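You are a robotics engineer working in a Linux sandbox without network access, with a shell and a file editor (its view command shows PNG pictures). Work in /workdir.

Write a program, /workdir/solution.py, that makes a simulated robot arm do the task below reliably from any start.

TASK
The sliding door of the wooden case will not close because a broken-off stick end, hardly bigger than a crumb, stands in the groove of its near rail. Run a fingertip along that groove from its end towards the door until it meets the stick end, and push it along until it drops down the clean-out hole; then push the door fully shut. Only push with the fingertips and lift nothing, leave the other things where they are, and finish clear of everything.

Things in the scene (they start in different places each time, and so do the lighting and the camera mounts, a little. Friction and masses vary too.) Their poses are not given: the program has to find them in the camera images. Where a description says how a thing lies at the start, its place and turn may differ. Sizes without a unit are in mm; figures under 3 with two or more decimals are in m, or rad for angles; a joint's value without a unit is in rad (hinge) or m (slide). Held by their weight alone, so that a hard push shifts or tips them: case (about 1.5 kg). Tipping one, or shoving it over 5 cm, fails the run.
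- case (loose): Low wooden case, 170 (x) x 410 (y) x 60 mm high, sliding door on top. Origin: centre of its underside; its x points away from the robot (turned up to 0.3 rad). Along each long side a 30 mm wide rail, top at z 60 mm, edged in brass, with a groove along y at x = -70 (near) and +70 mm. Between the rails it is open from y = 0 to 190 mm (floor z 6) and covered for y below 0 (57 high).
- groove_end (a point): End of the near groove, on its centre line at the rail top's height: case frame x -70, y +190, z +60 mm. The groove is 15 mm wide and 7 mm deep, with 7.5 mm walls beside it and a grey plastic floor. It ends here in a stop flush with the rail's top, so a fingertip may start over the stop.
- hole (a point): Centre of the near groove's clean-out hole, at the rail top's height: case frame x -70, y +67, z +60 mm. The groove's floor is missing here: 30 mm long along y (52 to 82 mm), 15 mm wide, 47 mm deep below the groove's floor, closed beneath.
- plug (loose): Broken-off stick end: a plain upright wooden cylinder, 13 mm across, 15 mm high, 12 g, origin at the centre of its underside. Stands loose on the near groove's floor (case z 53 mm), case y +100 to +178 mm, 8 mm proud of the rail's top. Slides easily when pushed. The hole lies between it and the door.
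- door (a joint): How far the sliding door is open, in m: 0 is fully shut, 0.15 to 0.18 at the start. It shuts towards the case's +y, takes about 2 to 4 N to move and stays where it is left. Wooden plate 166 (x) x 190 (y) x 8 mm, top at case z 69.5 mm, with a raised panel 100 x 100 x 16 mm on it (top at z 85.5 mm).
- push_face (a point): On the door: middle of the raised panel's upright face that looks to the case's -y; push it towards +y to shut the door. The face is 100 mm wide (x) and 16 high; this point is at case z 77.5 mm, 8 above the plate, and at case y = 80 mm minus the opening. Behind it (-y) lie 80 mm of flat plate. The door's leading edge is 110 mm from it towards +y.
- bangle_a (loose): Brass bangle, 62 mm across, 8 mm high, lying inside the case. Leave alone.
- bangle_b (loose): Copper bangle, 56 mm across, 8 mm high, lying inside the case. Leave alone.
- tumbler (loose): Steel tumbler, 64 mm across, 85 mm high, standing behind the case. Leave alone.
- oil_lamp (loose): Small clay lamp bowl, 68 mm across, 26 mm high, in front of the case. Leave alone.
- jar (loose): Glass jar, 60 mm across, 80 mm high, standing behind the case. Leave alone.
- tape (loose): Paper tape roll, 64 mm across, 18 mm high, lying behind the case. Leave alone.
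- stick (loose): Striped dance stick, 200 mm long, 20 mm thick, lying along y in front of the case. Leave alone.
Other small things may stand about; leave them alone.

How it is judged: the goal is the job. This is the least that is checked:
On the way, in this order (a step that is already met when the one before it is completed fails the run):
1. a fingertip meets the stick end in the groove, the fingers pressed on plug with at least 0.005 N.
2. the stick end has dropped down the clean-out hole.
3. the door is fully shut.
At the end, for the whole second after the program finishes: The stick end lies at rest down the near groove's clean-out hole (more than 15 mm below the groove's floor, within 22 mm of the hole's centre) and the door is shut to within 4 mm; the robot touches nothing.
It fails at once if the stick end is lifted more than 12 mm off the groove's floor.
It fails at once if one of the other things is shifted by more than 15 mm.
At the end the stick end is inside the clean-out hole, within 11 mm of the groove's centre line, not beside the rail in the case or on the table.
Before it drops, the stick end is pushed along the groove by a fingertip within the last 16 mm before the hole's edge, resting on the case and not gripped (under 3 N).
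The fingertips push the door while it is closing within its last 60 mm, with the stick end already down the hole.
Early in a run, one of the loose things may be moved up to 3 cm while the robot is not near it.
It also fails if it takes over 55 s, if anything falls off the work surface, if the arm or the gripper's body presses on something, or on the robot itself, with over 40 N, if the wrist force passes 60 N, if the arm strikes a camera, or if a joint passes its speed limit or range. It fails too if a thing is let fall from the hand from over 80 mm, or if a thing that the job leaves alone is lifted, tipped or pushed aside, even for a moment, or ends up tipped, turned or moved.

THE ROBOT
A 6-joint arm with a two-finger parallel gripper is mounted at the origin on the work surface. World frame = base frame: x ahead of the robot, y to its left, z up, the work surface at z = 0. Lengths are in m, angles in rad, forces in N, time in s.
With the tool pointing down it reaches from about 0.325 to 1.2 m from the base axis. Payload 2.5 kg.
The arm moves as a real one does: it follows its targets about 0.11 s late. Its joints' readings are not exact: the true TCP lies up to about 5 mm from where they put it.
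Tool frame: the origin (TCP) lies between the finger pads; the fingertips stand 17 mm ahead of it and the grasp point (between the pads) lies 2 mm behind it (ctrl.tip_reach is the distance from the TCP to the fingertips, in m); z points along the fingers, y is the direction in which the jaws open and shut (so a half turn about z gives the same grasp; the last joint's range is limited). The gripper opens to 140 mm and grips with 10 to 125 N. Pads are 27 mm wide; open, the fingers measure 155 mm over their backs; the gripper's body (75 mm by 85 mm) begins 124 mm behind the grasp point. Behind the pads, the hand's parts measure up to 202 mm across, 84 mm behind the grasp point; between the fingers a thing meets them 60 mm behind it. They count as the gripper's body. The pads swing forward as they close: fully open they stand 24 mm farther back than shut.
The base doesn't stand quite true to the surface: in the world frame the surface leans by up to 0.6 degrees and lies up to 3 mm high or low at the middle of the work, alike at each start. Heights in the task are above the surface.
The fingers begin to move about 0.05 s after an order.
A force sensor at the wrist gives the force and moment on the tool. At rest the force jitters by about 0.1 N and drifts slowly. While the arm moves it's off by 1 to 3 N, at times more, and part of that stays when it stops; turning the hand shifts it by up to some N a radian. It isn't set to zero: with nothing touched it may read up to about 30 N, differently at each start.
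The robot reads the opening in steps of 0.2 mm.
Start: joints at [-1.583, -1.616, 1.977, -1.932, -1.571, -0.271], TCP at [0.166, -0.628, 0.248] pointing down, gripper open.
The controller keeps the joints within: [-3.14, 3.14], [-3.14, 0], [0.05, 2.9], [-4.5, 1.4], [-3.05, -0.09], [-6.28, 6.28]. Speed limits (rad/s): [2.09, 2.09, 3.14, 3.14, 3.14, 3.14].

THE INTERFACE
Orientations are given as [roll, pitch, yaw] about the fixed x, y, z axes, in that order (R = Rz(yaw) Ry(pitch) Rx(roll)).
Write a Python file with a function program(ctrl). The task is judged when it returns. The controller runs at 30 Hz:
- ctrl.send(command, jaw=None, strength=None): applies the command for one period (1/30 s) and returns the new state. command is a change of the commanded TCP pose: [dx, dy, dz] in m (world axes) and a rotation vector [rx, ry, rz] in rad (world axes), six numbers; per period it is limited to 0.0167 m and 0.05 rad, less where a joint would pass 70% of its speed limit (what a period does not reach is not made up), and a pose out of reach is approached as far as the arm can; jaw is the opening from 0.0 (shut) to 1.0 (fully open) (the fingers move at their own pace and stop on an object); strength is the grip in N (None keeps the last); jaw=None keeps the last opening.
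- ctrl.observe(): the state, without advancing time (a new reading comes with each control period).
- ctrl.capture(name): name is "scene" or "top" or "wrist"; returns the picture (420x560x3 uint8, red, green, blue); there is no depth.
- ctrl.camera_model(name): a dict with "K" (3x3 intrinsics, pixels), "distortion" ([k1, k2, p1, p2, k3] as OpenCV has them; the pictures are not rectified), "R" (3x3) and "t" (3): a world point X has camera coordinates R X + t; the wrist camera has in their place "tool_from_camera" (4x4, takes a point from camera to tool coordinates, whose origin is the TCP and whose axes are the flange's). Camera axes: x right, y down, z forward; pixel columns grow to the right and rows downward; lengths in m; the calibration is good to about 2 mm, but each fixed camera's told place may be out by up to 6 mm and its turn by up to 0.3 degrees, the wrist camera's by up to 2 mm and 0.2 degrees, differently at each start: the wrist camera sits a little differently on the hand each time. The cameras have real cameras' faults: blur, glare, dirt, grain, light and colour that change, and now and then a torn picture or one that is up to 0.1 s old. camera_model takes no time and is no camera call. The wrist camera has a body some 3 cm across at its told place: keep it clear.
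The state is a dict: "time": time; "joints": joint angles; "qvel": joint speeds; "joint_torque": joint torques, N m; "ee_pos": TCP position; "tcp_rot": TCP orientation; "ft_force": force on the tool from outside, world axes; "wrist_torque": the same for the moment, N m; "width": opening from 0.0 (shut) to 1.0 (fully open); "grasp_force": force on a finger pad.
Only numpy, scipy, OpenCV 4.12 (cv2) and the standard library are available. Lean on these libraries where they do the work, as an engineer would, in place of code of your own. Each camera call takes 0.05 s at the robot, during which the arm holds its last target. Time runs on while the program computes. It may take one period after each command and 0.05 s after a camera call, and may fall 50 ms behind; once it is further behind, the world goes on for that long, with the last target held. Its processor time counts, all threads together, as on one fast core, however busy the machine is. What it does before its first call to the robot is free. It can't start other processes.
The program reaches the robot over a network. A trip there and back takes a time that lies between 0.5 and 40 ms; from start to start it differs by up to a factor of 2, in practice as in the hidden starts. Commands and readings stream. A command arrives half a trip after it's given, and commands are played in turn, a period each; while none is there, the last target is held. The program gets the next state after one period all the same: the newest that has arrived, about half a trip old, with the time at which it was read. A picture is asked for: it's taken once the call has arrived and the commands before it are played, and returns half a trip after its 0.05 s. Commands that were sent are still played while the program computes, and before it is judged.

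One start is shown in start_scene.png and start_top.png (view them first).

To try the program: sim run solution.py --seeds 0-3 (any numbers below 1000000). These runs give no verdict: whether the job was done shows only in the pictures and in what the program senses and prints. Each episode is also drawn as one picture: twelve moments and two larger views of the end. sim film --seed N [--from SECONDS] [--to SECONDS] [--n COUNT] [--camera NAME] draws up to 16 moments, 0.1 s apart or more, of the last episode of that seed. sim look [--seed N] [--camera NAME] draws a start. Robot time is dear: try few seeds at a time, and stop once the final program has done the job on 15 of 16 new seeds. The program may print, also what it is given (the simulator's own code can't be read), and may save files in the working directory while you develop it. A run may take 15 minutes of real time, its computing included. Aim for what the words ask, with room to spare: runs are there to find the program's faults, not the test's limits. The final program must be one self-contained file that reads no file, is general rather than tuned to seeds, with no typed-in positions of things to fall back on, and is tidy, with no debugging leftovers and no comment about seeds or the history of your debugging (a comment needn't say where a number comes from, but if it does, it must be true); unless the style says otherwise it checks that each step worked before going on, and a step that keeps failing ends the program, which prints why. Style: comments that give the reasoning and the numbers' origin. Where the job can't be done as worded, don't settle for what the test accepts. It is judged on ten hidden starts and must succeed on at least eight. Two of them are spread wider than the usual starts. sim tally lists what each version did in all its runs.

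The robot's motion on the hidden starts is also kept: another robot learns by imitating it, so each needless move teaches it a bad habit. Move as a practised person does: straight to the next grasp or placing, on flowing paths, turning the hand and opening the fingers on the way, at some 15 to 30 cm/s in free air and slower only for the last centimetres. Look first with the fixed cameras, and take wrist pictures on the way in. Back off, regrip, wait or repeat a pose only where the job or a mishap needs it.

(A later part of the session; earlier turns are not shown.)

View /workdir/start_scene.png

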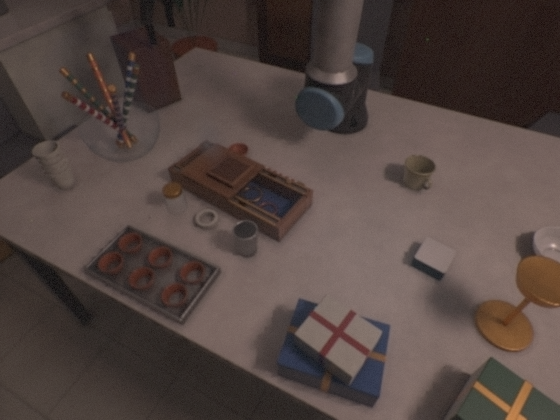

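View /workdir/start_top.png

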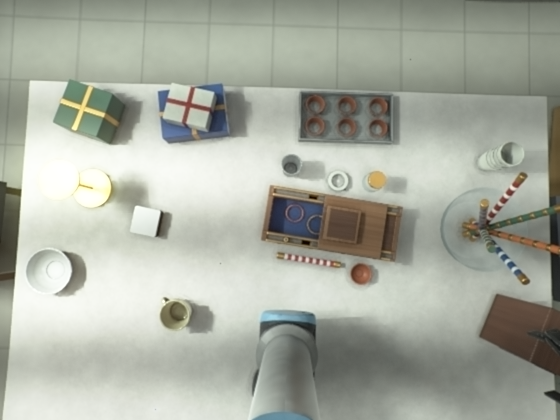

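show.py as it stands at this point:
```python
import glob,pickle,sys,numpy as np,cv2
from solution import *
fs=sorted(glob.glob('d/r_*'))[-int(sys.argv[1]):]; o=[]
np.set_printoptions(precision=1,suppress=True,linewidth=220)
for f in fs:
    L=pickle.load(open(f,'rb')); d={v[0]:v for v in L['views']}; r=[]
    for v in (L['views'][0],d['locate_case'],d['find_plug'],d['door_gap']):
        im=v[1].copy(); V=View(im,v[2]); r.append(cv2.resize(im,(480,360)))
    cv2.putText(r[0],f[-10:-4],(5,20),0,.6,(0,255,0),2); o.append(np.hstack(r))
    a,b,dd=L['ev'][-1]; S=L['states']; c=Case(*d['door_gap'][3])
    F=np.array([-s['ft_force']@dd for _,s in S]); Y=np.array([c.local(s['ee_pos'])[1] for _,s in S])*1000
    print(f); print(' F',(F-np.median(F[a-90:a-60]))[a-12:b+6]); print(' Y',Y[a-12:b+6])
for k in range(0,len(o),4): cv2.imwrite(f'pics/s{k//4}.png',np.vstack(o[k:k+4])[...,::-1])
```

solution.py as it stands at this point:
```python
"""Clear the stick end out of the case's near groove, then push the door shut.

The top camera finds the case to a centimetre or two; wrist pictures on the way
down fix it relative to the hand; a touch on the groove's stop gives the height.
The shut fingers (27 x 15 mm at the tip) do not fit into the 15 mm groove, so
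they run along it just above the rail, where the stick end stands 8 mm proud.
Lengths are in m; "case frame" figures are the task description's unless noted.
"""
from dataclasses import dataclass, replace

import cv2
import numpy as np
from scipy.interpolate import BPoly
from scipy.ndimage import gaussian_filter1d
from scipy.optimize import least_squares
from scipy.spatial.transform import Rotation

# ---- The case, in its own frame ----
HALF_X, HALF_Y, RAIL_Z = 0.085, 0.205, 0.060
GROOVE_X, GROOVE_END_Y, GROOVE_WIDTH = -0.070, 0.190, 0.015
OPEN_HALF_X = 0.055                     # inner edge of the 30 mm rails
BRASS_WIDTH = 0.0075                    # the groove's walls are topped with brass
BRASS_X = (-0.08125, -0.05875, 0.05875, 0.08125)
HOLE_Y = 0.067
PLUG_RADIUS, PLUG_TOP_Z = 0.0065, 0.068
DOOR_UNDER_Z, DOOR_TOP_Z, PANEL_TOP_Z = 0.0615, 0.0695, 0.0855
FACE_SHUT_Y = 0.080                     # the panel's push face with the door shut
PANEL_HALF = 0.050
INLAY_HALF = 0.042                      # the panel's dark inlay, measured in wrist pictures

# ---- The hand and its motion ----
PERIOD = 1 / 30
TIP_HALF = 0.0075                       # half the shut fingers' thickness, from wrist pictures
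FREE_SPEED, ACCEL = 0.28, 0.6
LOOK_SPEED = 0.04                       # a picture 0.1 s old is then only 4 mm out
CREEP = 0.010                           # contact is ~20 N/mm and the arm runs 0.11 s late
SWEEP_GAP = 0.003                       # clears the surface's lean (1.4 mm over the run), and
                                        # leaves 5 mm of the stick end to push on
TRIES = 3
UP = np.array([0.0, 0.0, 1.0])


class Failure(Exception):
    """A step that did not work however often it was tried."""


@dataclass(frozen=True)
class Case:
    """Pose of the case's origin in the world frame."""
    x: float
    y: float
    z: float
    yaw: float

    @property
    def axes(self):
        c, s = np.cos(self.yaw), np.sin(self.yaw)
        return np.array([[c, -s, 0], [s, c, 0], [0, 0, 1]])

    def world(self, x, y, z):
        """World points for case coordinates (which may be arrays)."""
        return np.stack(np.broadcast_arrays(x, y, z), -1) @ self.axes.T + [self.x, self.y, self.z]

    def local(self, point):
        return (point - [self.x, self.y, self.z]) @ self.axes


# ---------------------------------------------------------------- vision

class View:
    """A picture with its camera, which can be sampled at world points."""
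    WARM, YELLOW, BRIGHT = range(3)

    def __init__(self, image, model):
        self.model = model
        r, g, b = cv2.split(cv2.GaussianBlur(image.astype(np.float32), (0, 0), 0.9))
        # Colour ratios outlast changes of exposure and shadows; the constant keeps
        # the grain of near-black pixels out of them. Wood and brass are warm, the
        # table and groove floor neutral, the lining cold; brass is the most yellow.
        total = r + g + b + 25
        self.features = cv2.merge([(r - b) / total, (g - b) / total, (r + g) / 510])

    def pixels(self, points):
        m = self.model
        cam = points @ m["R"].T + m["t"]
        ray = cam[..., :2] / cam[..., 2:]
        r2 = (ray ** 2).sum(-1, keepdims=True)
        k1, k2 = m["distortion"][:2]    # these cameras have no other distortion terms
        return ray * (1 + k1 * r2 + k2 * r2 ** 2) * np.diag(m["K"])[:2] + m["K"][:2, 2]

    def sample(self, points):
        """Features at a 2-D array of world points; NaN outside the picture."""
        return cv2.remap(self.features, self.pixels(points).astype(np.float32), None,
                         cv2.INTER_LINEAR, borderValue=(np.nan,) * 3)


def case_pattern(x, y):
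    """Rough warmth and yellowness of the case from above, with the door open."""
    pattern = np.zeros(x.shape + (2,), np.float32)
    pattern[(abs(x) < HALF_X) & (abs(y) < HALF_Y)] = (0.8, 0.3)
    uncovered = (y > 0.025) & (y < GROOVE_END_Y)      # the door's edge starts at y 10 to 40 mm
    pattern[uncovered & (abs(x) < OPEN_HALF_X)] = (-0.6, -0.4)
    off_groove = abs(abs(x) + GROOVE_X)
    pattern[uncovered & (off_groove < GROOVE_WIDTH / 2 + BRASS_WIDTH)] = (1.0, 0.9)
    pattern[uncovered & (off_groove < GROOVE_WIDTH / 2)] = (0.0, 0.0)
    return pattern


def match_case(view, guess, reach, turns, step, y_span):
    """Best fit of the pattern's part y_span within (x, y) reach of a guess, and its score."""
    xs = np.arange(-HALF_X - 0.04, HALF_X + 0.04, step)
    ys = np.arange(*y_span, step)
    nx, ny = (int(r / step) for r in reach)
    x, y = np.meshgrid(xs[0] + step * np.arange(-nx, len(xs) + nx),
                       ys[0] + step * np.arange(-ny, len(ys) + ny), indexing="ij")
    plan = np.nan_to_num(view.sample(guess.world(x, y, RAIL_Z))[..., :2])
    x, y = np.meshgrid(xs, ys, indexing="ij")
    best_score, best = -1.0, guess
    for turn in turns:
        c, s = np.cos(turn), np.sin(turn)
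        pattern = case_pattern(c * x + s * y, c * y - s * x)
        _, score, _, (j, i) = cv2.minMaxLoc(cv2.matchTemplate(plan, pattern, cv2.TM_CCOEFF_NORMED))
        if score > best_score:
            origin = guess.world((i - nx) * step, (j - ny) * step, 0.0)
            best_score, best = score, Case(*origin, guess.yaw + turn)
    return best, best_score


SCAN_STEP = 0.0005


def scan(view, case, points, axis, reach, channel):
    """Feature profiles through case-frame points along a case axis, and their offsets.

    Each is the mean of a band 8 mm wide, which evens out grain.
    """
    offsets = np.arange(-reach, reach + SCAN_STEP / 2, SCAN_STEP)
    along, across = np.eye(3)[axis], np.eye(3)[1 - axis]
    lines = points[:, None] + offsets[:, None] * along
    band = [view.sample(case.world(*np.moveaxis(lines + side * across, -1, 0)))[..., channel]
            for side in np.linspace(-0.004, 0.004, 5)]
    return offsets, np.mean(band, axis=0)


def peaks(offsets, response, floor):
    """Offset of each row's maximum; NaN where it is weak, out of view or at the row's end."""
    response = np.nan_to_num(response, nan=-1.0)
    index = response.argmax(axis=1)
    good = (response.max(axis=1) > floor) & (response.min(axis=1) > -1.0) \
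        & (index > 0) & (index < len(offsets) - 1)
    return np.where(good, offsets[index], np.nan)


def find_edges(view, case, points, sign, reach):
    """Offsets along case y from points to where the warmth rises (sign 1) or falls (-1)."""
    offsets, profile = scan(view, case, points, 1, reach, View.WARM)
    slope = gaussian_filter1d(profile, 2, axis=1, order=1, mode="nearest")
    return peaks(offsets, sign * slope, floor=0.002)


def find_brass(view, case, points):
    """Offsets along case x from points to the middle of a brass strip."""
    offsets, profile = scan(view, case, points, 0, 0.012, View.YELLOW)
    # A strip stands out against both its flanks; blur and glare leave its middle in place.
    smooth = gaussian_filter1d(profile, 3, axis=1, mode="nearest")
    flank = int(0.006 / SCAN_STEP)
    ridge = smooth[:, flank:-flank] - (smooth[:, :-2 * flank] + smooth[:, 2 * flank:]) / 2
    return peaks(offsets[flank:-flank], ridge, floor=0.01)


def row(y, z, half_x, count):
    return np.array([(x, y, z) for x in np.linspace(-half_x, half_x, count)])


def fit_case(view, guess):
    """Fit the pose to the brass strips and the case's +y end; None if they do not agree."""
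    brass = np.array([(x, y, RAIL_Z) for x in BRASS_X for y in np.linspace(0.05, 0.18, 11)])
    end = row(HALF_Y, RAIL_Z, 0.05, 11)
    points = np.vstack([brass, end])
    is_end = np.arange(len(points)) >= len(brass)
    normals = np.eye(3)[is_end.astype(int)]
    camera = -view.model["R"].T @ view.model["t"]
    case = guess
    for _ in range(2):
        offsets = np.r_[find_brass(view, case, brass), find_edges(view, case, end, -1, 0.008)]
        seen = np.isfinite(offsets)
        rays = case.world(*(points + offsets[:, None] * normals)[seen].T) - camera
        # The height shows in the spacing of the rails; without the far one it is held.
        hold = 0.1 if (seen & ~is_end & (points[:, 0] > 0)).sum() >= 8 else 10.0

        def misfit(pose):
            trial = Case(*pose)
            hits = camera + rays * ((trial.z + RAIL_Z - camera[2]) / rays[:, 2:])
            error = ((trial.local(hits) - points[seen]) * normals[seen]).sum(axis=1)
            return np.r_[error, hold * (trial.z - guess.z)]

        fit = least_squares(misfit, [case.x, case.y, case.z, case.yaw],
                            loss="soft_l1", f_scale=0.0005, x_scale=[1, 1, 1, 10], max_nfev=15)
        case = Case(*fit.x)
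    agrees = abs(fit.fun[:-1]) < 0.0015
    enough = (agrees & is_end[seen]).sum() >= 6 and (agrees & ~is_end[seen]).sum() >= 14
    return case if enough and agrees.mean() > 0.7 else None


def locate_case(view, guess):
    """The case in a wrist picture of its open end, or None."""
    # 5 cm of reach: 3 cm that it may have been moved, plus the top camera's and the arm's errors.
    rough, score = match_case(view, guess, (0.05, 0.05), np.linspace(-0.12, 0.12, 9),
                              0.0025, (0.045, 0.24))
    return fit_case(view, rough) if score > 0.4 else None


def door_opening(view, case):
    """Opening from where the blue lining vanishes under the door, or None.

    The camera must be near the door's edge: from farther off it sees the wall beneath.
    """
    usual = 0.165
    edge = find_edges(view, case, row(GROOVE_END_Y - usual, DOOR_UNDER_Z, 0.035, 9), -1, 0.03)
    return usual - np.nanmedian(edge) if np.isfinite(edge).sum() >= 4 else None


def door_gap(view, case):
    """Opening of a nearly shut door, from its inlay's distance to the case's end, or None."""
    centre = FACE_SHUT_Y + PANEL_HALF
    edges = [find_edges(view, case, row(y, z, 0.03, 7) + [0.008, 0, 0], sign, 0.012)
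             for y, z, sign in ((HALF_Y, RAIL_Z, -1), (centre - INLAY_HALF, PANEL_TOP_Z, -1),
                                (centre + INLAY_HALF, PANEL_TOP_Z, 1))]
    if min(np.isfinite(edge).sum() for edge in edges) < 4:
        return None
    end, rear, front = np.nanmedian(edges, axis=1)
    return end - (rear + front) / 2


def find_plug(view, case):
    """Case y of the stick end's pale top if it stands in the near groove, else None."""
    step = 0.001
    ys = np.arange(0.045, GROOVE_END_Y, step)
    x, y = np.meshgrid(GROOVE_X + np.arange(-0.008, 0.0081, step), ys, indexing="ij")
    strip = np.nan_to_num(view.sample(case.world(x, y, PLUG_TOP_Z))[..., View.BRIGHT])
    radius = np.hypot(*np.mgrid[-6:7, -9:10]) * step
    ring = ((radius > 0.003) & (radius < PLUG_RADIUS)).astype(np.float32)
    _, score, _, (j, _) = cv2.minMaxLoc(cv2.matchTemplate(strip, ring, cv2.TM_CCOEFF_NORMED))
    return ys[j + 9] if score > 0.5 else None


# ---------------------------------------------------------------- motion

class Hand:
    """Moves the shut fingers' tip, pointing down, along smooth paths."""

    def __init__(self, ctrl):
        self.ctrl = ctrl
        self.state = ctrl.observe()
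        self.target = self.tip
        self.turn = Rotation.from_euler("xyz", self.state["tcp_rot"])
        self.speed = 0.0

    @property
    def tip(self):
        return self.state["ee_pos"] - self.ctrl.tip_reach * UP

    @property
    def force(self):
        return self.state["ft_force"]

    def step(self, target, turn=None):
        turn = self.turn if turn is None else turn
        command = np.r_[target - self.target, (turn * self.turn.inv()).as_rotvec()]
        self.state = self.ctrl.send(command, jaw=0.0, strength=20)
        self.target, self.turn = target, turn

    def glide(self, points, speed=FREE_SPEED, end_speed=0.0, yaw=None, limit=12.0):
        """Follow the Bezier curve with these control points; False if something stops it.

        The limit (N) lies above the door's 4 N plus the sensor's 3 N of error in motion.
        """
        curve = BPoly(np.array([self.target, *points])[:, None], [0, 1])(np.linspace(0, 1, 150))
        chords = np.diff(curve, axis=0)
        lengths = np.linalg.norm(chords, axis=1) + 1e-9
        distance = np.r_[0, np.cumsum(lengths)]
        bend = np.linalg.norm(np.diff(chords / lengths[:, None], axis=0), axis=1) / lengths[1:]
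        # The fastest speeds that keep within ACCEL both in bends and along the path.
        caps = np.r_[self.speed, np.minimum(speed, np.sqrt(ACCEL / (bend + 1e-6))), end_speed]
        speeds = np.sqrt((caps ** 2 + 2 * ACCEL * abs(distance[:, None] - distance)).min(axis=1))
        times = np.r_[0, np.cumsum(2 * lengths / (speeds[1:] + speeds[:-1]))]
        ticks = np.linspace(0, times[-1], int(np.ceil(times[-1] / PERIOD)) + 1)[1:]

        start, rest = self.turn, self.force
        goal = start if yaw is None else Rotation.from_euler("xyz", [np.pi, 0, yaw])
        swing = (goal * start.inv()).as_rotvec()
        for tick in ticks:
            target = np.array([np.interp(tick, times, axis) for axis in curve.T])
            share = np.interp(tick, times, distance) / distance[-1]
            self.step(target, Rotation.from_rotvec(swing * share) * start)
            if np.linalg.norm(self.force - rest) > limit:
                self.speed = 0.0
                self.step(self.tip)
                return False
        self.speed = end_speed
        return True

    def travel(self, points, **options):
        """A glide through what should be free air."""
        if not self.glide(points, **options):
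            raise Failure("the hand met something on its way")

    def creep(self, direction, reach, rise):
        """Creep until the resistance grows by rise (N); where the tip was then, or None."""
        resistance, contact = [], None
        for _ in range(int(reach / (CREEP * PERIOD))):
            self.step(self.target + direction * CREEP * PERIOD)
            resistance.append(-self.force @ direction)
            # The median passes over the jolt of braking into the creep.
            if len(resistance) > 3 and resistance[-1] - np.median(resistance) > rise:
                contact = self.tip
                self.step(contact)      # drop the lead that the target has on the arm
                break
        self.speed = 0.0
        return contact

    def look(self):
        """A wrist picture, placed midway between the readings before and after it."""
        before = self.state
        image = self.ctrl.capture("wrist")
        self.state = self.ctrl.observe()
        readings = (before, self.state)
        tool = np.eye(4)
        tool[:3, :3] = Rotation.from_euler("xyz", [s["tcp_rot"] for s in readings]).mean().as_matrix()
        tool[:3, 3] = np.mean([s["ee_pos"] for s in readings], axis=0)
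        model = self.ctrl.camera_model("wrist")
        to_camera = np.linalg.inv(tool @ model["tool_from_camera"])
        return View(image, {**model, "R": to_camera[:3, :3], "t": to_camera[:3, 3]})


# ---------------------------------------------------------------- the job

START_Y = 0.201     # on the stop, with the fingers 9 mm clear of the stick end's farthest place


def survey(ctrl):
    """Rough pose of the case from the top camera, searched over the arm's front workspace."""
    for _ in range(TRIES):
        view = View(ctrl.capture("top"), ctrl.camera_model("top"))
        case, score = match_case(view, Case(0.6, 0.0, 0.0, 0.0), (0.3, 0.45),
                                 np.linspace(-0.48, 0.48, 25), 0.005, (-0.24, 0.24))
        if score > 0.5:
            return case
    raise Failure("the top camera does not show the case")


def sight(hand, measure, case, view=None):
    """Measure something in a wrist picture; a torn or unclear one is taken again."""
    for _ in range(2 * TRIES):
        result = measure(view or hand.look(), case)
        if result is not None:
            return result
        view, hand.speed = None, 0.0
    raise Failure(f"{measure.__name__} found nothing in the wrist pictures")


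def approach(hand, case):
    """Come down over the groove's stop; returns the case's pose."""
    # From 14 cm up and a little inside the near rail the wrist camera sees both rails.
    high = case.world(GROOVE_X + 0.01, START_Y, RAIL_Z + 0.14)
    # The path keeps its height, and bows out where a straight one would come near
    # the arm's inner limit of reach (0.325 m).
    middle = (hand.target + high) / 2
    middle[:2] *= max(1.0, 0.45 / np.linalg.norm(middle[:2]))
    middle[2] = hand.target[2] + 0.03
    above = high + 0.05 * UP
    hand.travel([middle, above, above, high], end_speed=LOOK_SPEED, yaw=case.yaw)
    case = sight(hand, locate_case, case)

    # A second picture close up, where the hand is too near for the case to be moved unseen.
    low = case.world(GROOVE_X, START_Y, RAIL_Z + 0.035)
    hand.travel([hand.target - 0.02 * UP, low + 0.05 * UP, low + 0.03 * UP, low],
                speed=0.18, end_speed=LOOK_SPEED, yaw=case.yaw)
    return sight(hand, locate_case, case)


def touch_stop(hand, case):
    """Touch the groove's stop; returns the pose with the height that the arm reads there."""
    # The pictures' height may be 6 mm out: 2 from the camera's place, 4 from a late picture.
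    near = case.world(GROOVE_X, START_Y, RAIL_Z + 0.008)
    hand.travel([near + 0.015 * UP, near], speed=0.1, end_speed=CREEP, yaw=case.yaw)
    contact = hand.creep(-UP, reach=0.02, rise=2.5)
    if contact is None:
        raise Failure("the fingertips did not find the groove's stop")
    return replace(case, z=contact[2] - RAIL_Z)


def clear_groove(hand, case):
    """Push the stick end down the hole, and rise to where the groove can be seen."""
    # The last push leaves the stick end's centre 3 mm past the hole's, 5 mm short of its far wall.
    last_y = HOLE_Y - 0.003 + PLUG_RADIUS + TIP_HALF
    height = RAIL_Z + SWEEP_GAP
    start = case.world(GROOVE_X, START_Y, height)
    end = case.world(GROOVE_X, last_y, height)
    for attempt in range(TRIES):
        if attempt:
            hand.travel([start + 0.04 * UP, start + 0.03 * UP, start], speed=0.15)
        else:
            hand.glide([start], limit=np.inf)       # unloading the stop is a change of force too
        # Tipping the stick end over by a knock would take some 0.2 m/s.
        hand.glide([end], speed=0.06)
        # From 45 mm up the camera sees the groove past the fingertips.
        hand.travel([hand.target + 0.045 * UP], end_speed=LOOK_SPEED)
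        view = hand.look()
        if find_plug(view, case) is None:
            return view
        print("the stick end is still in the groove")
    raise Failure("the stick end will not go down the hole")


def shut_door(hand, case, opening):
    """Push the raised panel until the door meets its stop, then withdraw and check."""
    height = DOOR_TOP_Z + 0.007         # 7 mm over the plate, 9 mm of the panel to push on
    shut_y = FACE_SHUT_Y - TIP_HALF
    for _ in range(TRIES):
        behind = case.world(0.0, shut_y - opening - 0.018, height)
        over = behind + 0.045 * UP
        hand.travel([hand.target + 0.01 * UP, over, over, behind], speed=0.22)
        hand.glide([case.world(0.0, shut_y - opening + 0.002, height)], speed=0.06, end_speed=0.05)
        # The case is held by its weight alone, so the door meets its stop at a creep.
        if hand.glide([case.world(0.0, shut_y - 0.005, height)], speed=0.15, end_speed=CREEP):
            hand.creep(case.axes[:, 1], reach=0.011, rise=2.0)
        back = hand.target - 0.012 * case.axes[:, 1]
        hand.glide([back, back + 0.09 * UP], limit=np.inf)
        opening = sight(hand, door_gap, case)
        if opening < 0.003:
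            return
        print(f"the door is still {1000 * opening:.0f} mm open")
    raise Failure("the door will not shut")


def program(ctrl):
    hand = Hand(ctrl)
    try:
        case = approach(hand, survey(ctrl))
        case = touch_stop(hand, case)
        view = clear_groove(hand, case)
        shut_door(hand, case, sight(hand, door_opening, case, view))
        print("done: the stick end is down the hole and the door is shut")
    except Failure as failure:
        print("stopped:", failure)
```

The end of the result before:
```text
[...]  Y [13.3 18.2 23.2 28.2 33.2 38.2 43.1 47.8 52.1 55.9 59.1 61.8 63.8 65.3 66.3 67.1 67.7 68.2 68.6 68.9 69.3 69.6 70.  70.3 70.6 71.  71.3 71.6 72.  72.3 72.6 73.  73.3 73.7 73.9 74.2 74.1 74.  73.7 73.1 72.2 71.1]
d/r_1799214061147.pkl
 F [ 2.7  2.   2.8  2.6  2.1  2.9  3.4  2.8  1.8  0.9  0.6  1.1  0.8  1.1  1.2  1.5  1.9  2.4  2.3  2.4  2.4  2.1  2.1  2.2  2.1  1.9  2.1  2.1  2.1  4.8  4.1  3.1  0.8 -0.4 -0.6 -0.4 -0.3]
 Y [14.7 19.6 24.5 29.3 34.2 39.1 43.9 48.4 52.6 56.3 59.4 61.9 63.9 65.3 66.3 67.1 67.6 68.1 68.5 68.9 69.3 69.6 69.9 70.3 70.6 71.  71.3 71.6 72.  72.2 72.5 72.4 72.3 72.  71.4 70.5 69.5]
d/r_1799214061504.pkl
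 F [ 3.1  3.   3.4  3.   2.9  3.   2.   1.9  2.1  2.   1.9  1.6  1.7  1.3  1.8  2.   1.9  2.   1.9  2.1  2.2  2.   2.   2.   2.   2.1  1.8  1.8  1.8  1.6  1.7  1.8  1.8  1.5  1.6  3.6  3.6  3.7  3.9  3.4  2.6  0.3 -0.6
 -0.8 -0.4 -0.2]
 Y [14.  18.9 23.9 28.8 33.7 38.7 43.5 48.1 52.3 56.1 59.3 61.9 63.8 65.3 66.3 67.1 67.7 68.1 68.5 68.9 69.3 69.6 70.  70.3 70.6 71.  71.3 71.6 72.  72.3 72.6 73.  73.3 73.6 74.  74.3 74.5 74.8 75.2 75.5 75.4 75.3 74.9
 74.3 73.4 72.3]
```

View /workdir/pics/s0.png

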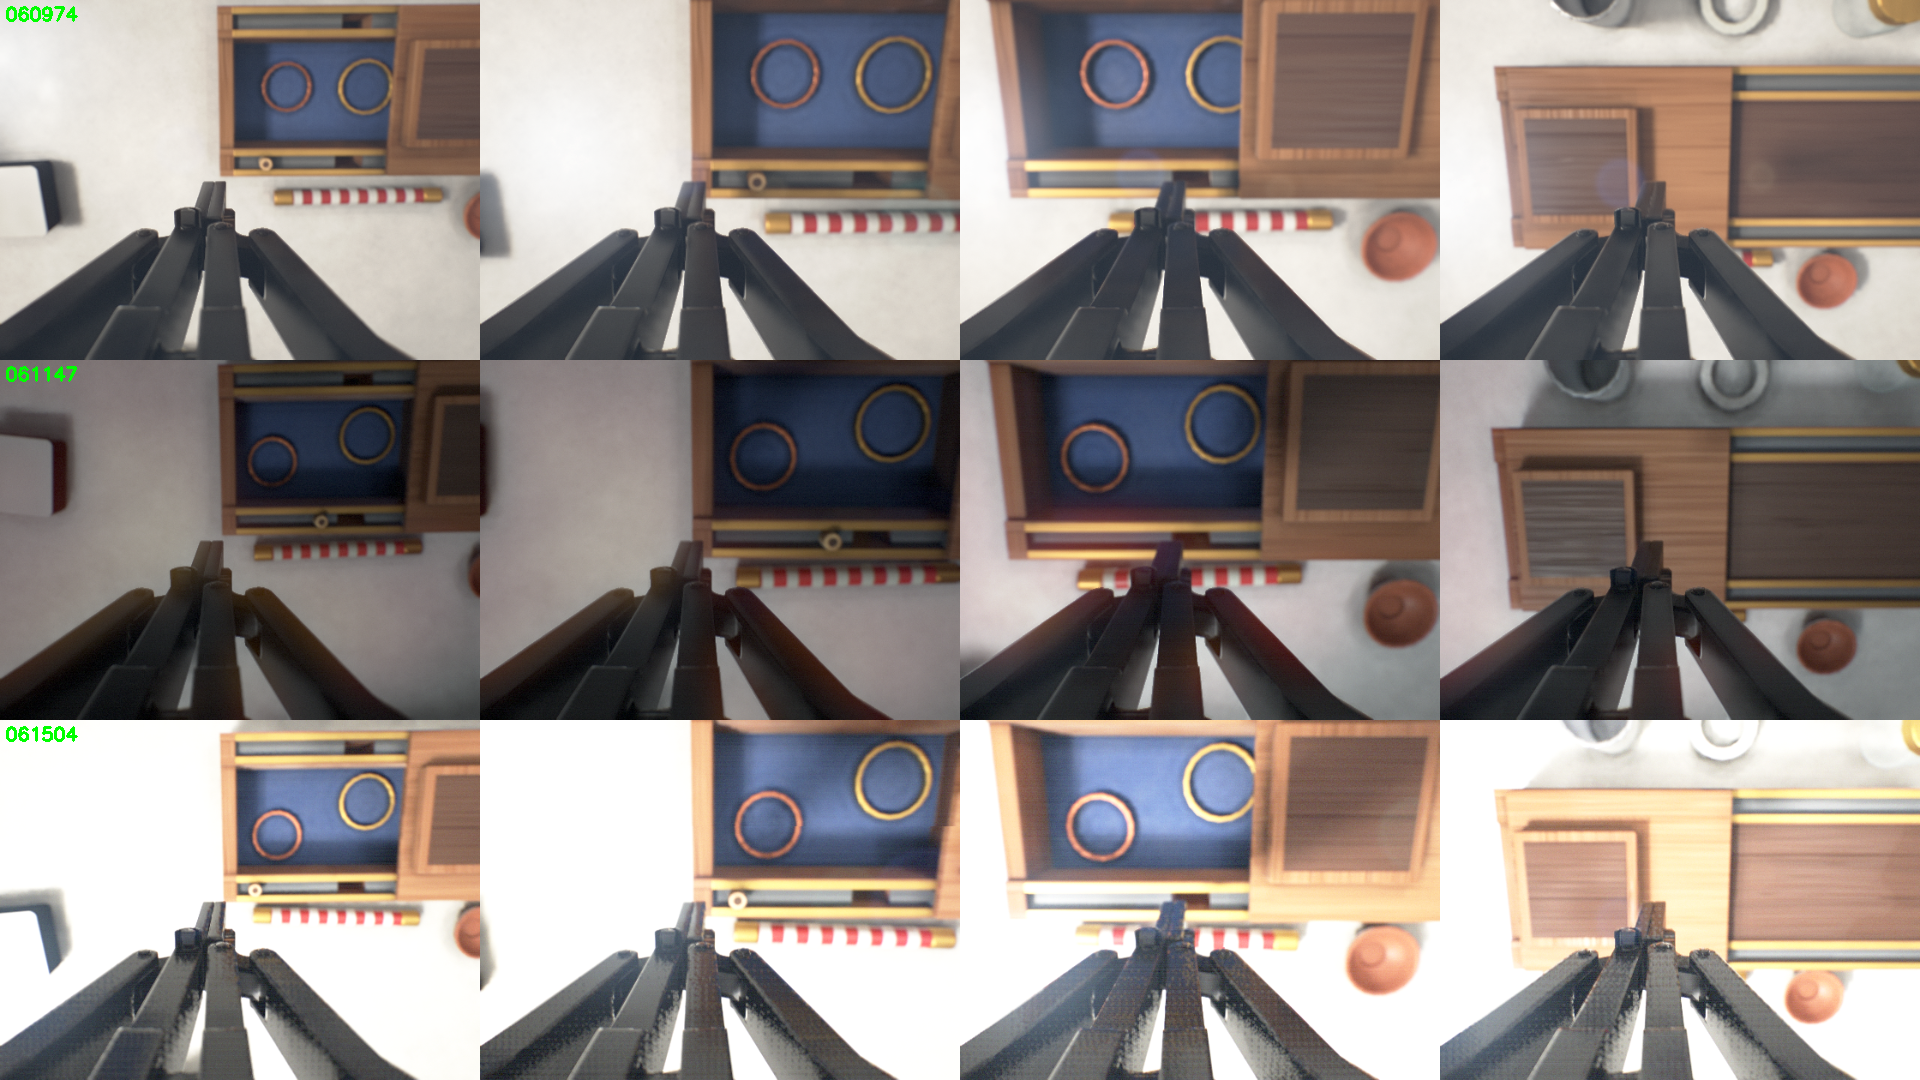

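```bash
cd /workdir; python3 - <<'E'
s=open('solution.py').read()
def rep(a,b):
    global s
    assert s.count(a)==1,a
    s=s.replace(a,b)
rep('''            # The median passes over the jolt of braking into the creep.
            if len(resistance) > 3 and resistance[-1] - np.median(resistance) > rise:
''','''            # Braking into the creep upsets the first four readings by a newton or two,
            # so only a harder contact counts until a few steady ones are in.
            steady = resistance[4:-1]
            level = np.median(steady) if len(steady) >= 3 else resistance[0] + 3.0
            if resistance[-1] > level + rise:
''')
rep('''        """A wrist picture, placed midway between the readings before and after it."""
        before = self.state
        image = self.ctrl.capture("wrist")
        self.state = self.ctrl.observe()
        readings = (before, self.state)
        tool = np.eye(4)
        tool[:3, :3] = Rotation.from_euler("xyz", [s["tcp_rot"] for s in readings]).mean().as_matrix()
        tool[:3, 3] = np.mean([s["ee_pos"] for s in readings], axis=0)
''','''        """A wrist picture, placed by the last reading before it."""
        tool = np.eye(4)
        tool[:3, :3] = Rotation.from_euler("xyz", self.state["tcp_rot"]).as_matrix()
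        tool[:3, 3] = self.state["ee_pos"]
        image = self.ctrl.capture("wrist")
        self.state = self.ctrl.observe()
''')
rep('''    def look(self):''','''    def settle(self):
        """Let the arm, which runs 0.11 s late, arrive."""
        for _ in range(5):
            self.step(self.target)

    def look(self):''')
rep('''        # From 45 mm up the camera sees the groove past the fingertips.
        hand.travel([hand.target + 0.045 * UP], end_speed=LOOK_SPEED)
''','''        # Up and on towards the door: past the hole, the fingers no longer hide it.
        hand.travel([hand.target + 0.045 * UP, case.world(GROOVE_X, 0.035, RAIL_Z + 0.05)],
                    end_speed=LOOK_SPEED)
''')
rep("hand.travel([hand.target + 0.01 * UP, over, over, behind], speed=0.22)","hand.travel([hand.target - 0.04 * case.axes[:, 1], over, over, behind], speed=0.22)")
rep('''shut_y - 0.005, height)], speed=0.15, end_speed=CREEP):
            hand.creep(case.axes[:, 1], reach=0.011, rise=2.0)''','''shut_y - 0.006, height)], speed=0.15, end_speed=CREEP):
            hand.creep(case.axes[:, 1], reach=0.012, rise=1.2)''')
rep('''        opening = sight(hand, door_gap, case)
''','''        hand.settle()
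        opening, slip = sight(hand, door_gap, case)
''')
rep('''        print(f"the door is still {1000 * opening:.0f} mm open")
''','''        print(f"the door is still {1000 * opening:.0f} mm open")
        case = Case(*case.world(0.0, slip, 0.0), case.yaw)
''')
a=s.index('def door_gap'); b=s.index('def find_plug')
s=s[:a]+'''def door_gap(view, case):
    """Opening of a nearly shut door and how far the case has slipped along y, or None.

    The opening comes from the distance between the panel's inlay and the case's end
    in one picture, so that errors in the hand's pose cancel.
    """
    centre = FACE_SHUT_Y + PANEL_HALF
    shift = [0.012, 0, 0]               # away from the fingers, which hide the -x side
    edges = [find_edges(view, case, row(y, z, 0.025, 7) + shift, sign, reach)
             for y, z, sign, reach in ((HALF_Y, RAIL_Z, -1, 0.03),
                                       (centre - INLAY_HALF, PANEL_TOP_Z, -1, 0.015),
                                       (centre + INLAY_HALF, PANEL_TOP_Z, 1, 0.015))]
    if min(np.isfinite(edge).sum() for edge in edges) < 4:
        return None
    end, rear, front = np.nanmedian(edges, axis=1)
    if abs(front - rear) > 0.004:       # not the inlay's width: a wrong edge or a torn picture
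        return None
    return end - (rear + front) / 2, end


'''+s[b:]
rep("np.linspace(-0.48, 0.48, 25)","np.linspace(-0.56, 0.56, 29)")
open('solution.py','w').write(s)
E
cat > inj.py <<'E'
_sv=survey
def survey(ctrl):
    c=_sv(ctrl); a=(ctrl.observe()['ft_force'][0]*7.3)%(2*np.pi); print('inject',np.cos(a).round(2),np.sin(a).round(2))
    return replace(c,x=c.x+.032*np.cos(a),y=c.y+.032*np.sin(a),yaw=c.yaw+.05*np.sin(5*a))
E
cat solution.py tail.py inj.py > dev.py; sim run dev.py --seeds 3-8 | grep -v drawn; python3 show.py 6
```

View /workdir/pics/s0.png

View /workdir/pics/s1.png

```text
seed 3: ran (15.42 s, 0.1 s of it while the program computed)
  peaks (forces smoothed over 0.04 s; joint_speed as a share of its limit): {'wrist_N': 10.28, 'joint_speed': 0.34}
  printed:
    0.00 survey [ 0.565 -0.1    0.     0.04 ]
    inject -0.65 -0.76
    3.48 locate_case [ 0.5635 -0.0928 -0.      0.0408]
    4.37 locate_case [ 0.5643 -0.0923 -0.      0.041 ]
    creep 12.3
    6.18 touch_stop [ 0.5643 -0.0923 -0.0043  0.041 ]
    9.22 find_plug None
    9.22 door_opening 0.16949999999999998
    creep 7.0
    14.07 door_gap (np.float64(-0.00399999999999999), np.float64(-0.0009999999999999731))
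    done: the stick end is down the hole and the door is shut
    /workdir/d/r_1799214143152.pkl
seed 4: ran (15.27 s, 0.11 s of it while the program computed)
  peaks (forces smoothed over 0.04 s; joint_speed as a share of its limit): {'wrist_N': 9.75, 'joint_speed': 0.32}
  printed:
    0.00 survey [ 0.56  -0.035  0.    -0.2  ]
    inject 0.62 0.78
    4.06 locate_case [ 0.5639 -0.0353 -0.0072 -0.2051]
    4.97 locate_case [ 0.5632 -0.0354 -0.0072 -0.2083]
    creep 4.9
    6.06 touch_stop [ 0.5632 -0.0354 -0.0042 -0.2083]
    9.09 find_plug None
    9.09 door_opening 0.1735
    creep 6.1
    13.92 door_gap (np.float64(-0.00399999999999999), np.float64(-0.002999999999999975))
    done: the stick end is down the hole and the door is shut
    /workdir/d/r_1799214143835.pkl
seed 5: ran (15.43 s, 0.11 s of it while the program computed)
  peaks (forces smoothed over 0.04 s; joint_speed as a share of its limit): {'wrist_N': 11.3, 'joint_speed': 0.34}
  printed:
    0.00 survey [ 0.545  0.125  0.    -0.12 ]
    inject 0.31 -0.95
    4.33 locate_case [ 0.5426  0.1194 -0.0076 -0.105 ]
    5.24 locate_case [ 0.5424  0.1199 -0.0076 -0.1064]
    creep 4.5
    6.29 touch_stop [ 0.5424  0.1199 -0.0042 -0.1064]
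    9.32 find_plug None
    9.32 door_opening 0.14899999999999997
    creep 8.1
    14.08 door_gap (np.float64(-0.00449999999999999), np.float64(-0.0014999999999999736))
    done: the stick end is down the hole and the door is shut
    /workdir/d/r_1799214143453.pkl
seed 6: ran (15.0 s, 0.11 s of it while the program computed)
  peaks (forces smoothed over 0.04 s; joint_speed as a share of its limit): {'wrist_N': 16.24, 'joint_speed': 0.35}
  printed:
    0.00 survey [ 0.505  0.035  0.    -0.08 ]
    inject 0.87 0.5
    4.12 locate_case [ 0.5035  0.0408 -0.0125 -0.0497]
    5.08 locate_case [ 0.4986  0.0389 -0.0125 -0.0611]
    creep -0.1
    5.70 touch_stop [ 0.4986  0.0389 -0.0044 -0.0611]
    8.73 find_plug None
    8.73 door_opening 0.16899999999999998
    creep 7.8
    13.65 door_gap (np.float64(-0.002999999999999989), np.float64(-0.0004999999999999727))
    done: the stick end is down the hole and the door is shut
    /workdir/d/r_1799214143871.pkl
seed 7: ran (16.08 s, 0.1 s of it while the program computed)
  peaks (forces smoothed over 0.04 s; joint_speed as a share of its limit): {'wrist_N': 11.99, 'joint_speed': 0.36}
  printed:
    0.00 survey [ 0.5    0.025  0.    -0.12 ]
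    inject -0.43 -0.9
    3.88 locate_case [ 0.4977  0.0296 -0.     -0.1395]
    4.77 locate_case [ 0.4996  0.0304 -0.     -0.1341]
    creep 12.3
    6.59 touch_stop [ 0.4996  0.0304 -0.0043 -0.1341]
    9.62 find_plug None
    9.62 door_opening 0.17099999999999999
    creep 7.1
    14.47 door_gap None
    14.47 door_gap None
    14.47 door_gap None
    14.47 door_gap None
    14.47 door_gap None
    14.47 door_gap None
    stopped: door_gap found nothing in the wrist pictures
    /workdir/d/r_1799214157385.pkl
seed 8: ran (16.02 s, 0.1 s of it while the program computed)
  peaks (forces smoothed over 0.04 s; joint_speed as a share of its limit): {'wrist_N': 10.34, 'joint_speed': 0.39}
  printed:
    0.00 survey [0.52  0.065 0.    0.16 ]
    inject -0.83 -0.56
    3.95 locate_case [ 0.5177  0.0663 -0.      0.1447]
    4.80 locate_case [ 0.5177  0.0668 -0.      0.1431]
    creep 12.3
    6.62 touch_stop [ 0.5177  0.0668 -0.0043  0.1431]
    9.65 find_plug None
    9.65 door_opening 0.14999999999999997
    creep 8.1
    14.41 door_gap None
    14.41 door_gap None
    14.41 door_gap None
    14.41 door_gap None
    14.41 door_gap None
    14.41 door_gap None
    stopped: door_gap found nothing in the wrist pictures
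    /workdir/d/r_1799214158519.pkl
6 run
d/r_1799214143152.pkl
 F [ 2.2  3.3  1.9  2.3  2.8  2.7  3.   2.1  1.9  1.7  1.7  1.4  1.3  1.4  2.1  1.7  2.2  2.3  2.4  2.1  2.2  2.1  2.1  2.4  2.   1.9  2.2  2.3  2.2  2.2  2.2  2.   2.   2.   2.1  2.3  4.9  2.8  2.4  0.3 -0.6 -0.1  0.7
  0.4]
 Y [13.5 18.4 23.3 28.2 33.1 38.  42.8 47.3 51.5 55.2 58.3 60.9 62.9 64.3 65.3 66.  66.6 67.1 67.5 67.8 68.2 68.5 68.9 69.2 69.5 69.9 70.2 70.5 70.9 71.2 71.5 71.9 72.2 72.5 72.9 73.2 73.5 73.8 73.8 73.6 73.3 72.7 71.8
 70.8]
d/r_1799214143453.pkl
 F [ 3.4  3.5  3.7  4.   3.6  3.   2.2  2.6  1.4  0.8  1.2  1.5  2.2  1.7  1.7  2.   2.   2.1  2.5  2.4  2.6  2.3  2.5  2.6  2.5  2.5  2.7  2.7  2.3  2.4  2.6  2.2  2.4  2.5  2.5  2.5  2.4  2.6  2.3  3.7  3.   2.5  0.4
 -0.  -0.5 -0.2 -0.2]
 Y [13.9 18.8 23.7 28.5 33.4 38.3 43.  47.5 51.7 55.4 58.5 61.  63.  64.4 65.4 66.1 66.7 67.2 67.6 68.  68.3 68.7 69.  69.3 69.7 70.  70.3 70.7 71.  71.3 71.7 72.  72.3 72.7 73.  73.3 73.6 74.  74.3 74.6 74.9 74.9 74.7
 74.4 73.7 72.8 71.8]
d/r_1799214143835.pkl
 F [ 2.6  3.3  3.2  2.7  2.8  2.3  2.8  2.4  1.4  1.4  1.2  0.6  1.   0.4  1.3  1.4  1.6  2.1  1.9  1.8  1.8  1.9  1.8  1.7  1.6  1.6  1.6  1.7  1.8  1.9  1.7  1.8  1.7  3.6  2.8  2.2 -0.2 -0.7 -0.9 -0.6 -0.1]
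 Y [13.8 18.7 23.6 28.5 33.3 38.2 43.  47.5 51.6 55.3 58.4 61.  62.9 64.4 65.4 66.1 66.7 67.1 67.5 67.9 68.3 68.6 69.  69.3 69.6 70.  70.3 70.6 71.  71.3 71.6 72.  72.3 72.6 72.8 72.8 72.7 72.4 71.8 70.9 69.8]
d/r_1799214143871.pkl
 F [ 2.3  2.   2.4  2.8  2.6  2.5  3.1  1.8  2.5  1.4  1.2  1.5  1.4  1.7  1.9  2.2  2.2  2.5  2.4  2.3  2.2  2.2  2.3  2.2  2.1  2.2  2.6  2.5  2.3  2.7  2.5  2.3  2.2  2.1  2.3  2.3  2.5  2.8  3.8  3.4  2.9  0.8 -0.1
 -0.2 -0.1 -0. ]
 Y [13.7 18.6 23.5 28.4 33.3 38.1 42.9 47.4 51.6 55.3 58.4 61.  62.9 64.4 65.4 66.1 66.7 67.1 67.5 67.9 68.3 68.6 69.  69.3 69.6 70.  70.3 70.6 71.  71.3 71.6 72.  72.3 72.6 73.  73.3 73.6 74.  74.3 74.5 74.5 74.3 74.1
 73.4 72.5 71.5]
d/r_1799214157385.pkl
 F [ 2.9  2.6  2.7  2.4  3.1  3.1  3.1  2.3  2.3  2.4  1.7  0.9  0.9  1.4  1.7  2.   2.   1.8  1.9  1.8  2.1  1.9  2.3  2.4  2.4  2.3  2.2  2.3  2.4  2.2  2.3  2.6  2.7  2.8  2.4  2.5  4.7  4.1  3.5  1.2 -0.3  0.1  0.5
  0.6]
 Y [13.  17.9 22.9 27.8 32.7 37.7 42.5 47.1 51.3 55.1 58.3 60.9 62.9 64.3 65.4 66.1 66.7 67.2 67.6 67.9 68.3 68.6 69.  69.3 69.7 70.  70.3 70.7 71.  71.3 71.6 72.  72.3 72.7 73.  73.3 73.6 73.8 73.8 73.7 73.4 72.8 71.9
 70.8]
d/r_1799214158519.pkl
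 F [2.4 2.4 2.4 3.1 3.9 3.  2.2 1.6 2.7 3.4 2.4 2.2 1.8 1.9 2.5 2.6 2.7 2.7 2.8 2.8 2.7 2.8 3.  3.  2.7 2.6 2.9 3.2 3.  2.9 2.7 2.8 2.8 2.8 3.9 4.  3.5 3.7 3.8 4.1 3.2 2.8 0.7 0.8 0.5 0.4 0.4]
 Y [13.5 18.4 23.3 28.2 33.1 38.  42.8 47.4 51.6 55.2 58.4 61.  62.9 64.4 65.4 66.1 66.7 67.1 67.5 67.9 68.3 68.6 69.  69.3 69.6 70.  70.3 70.6 71.  71.3 71.6 72.  72.3 72.6 72.9 73.2 73.6 73.9 74.2 74.6 74.9 74.9 74.7
 74.4 73.7 72.9 71.8]
```

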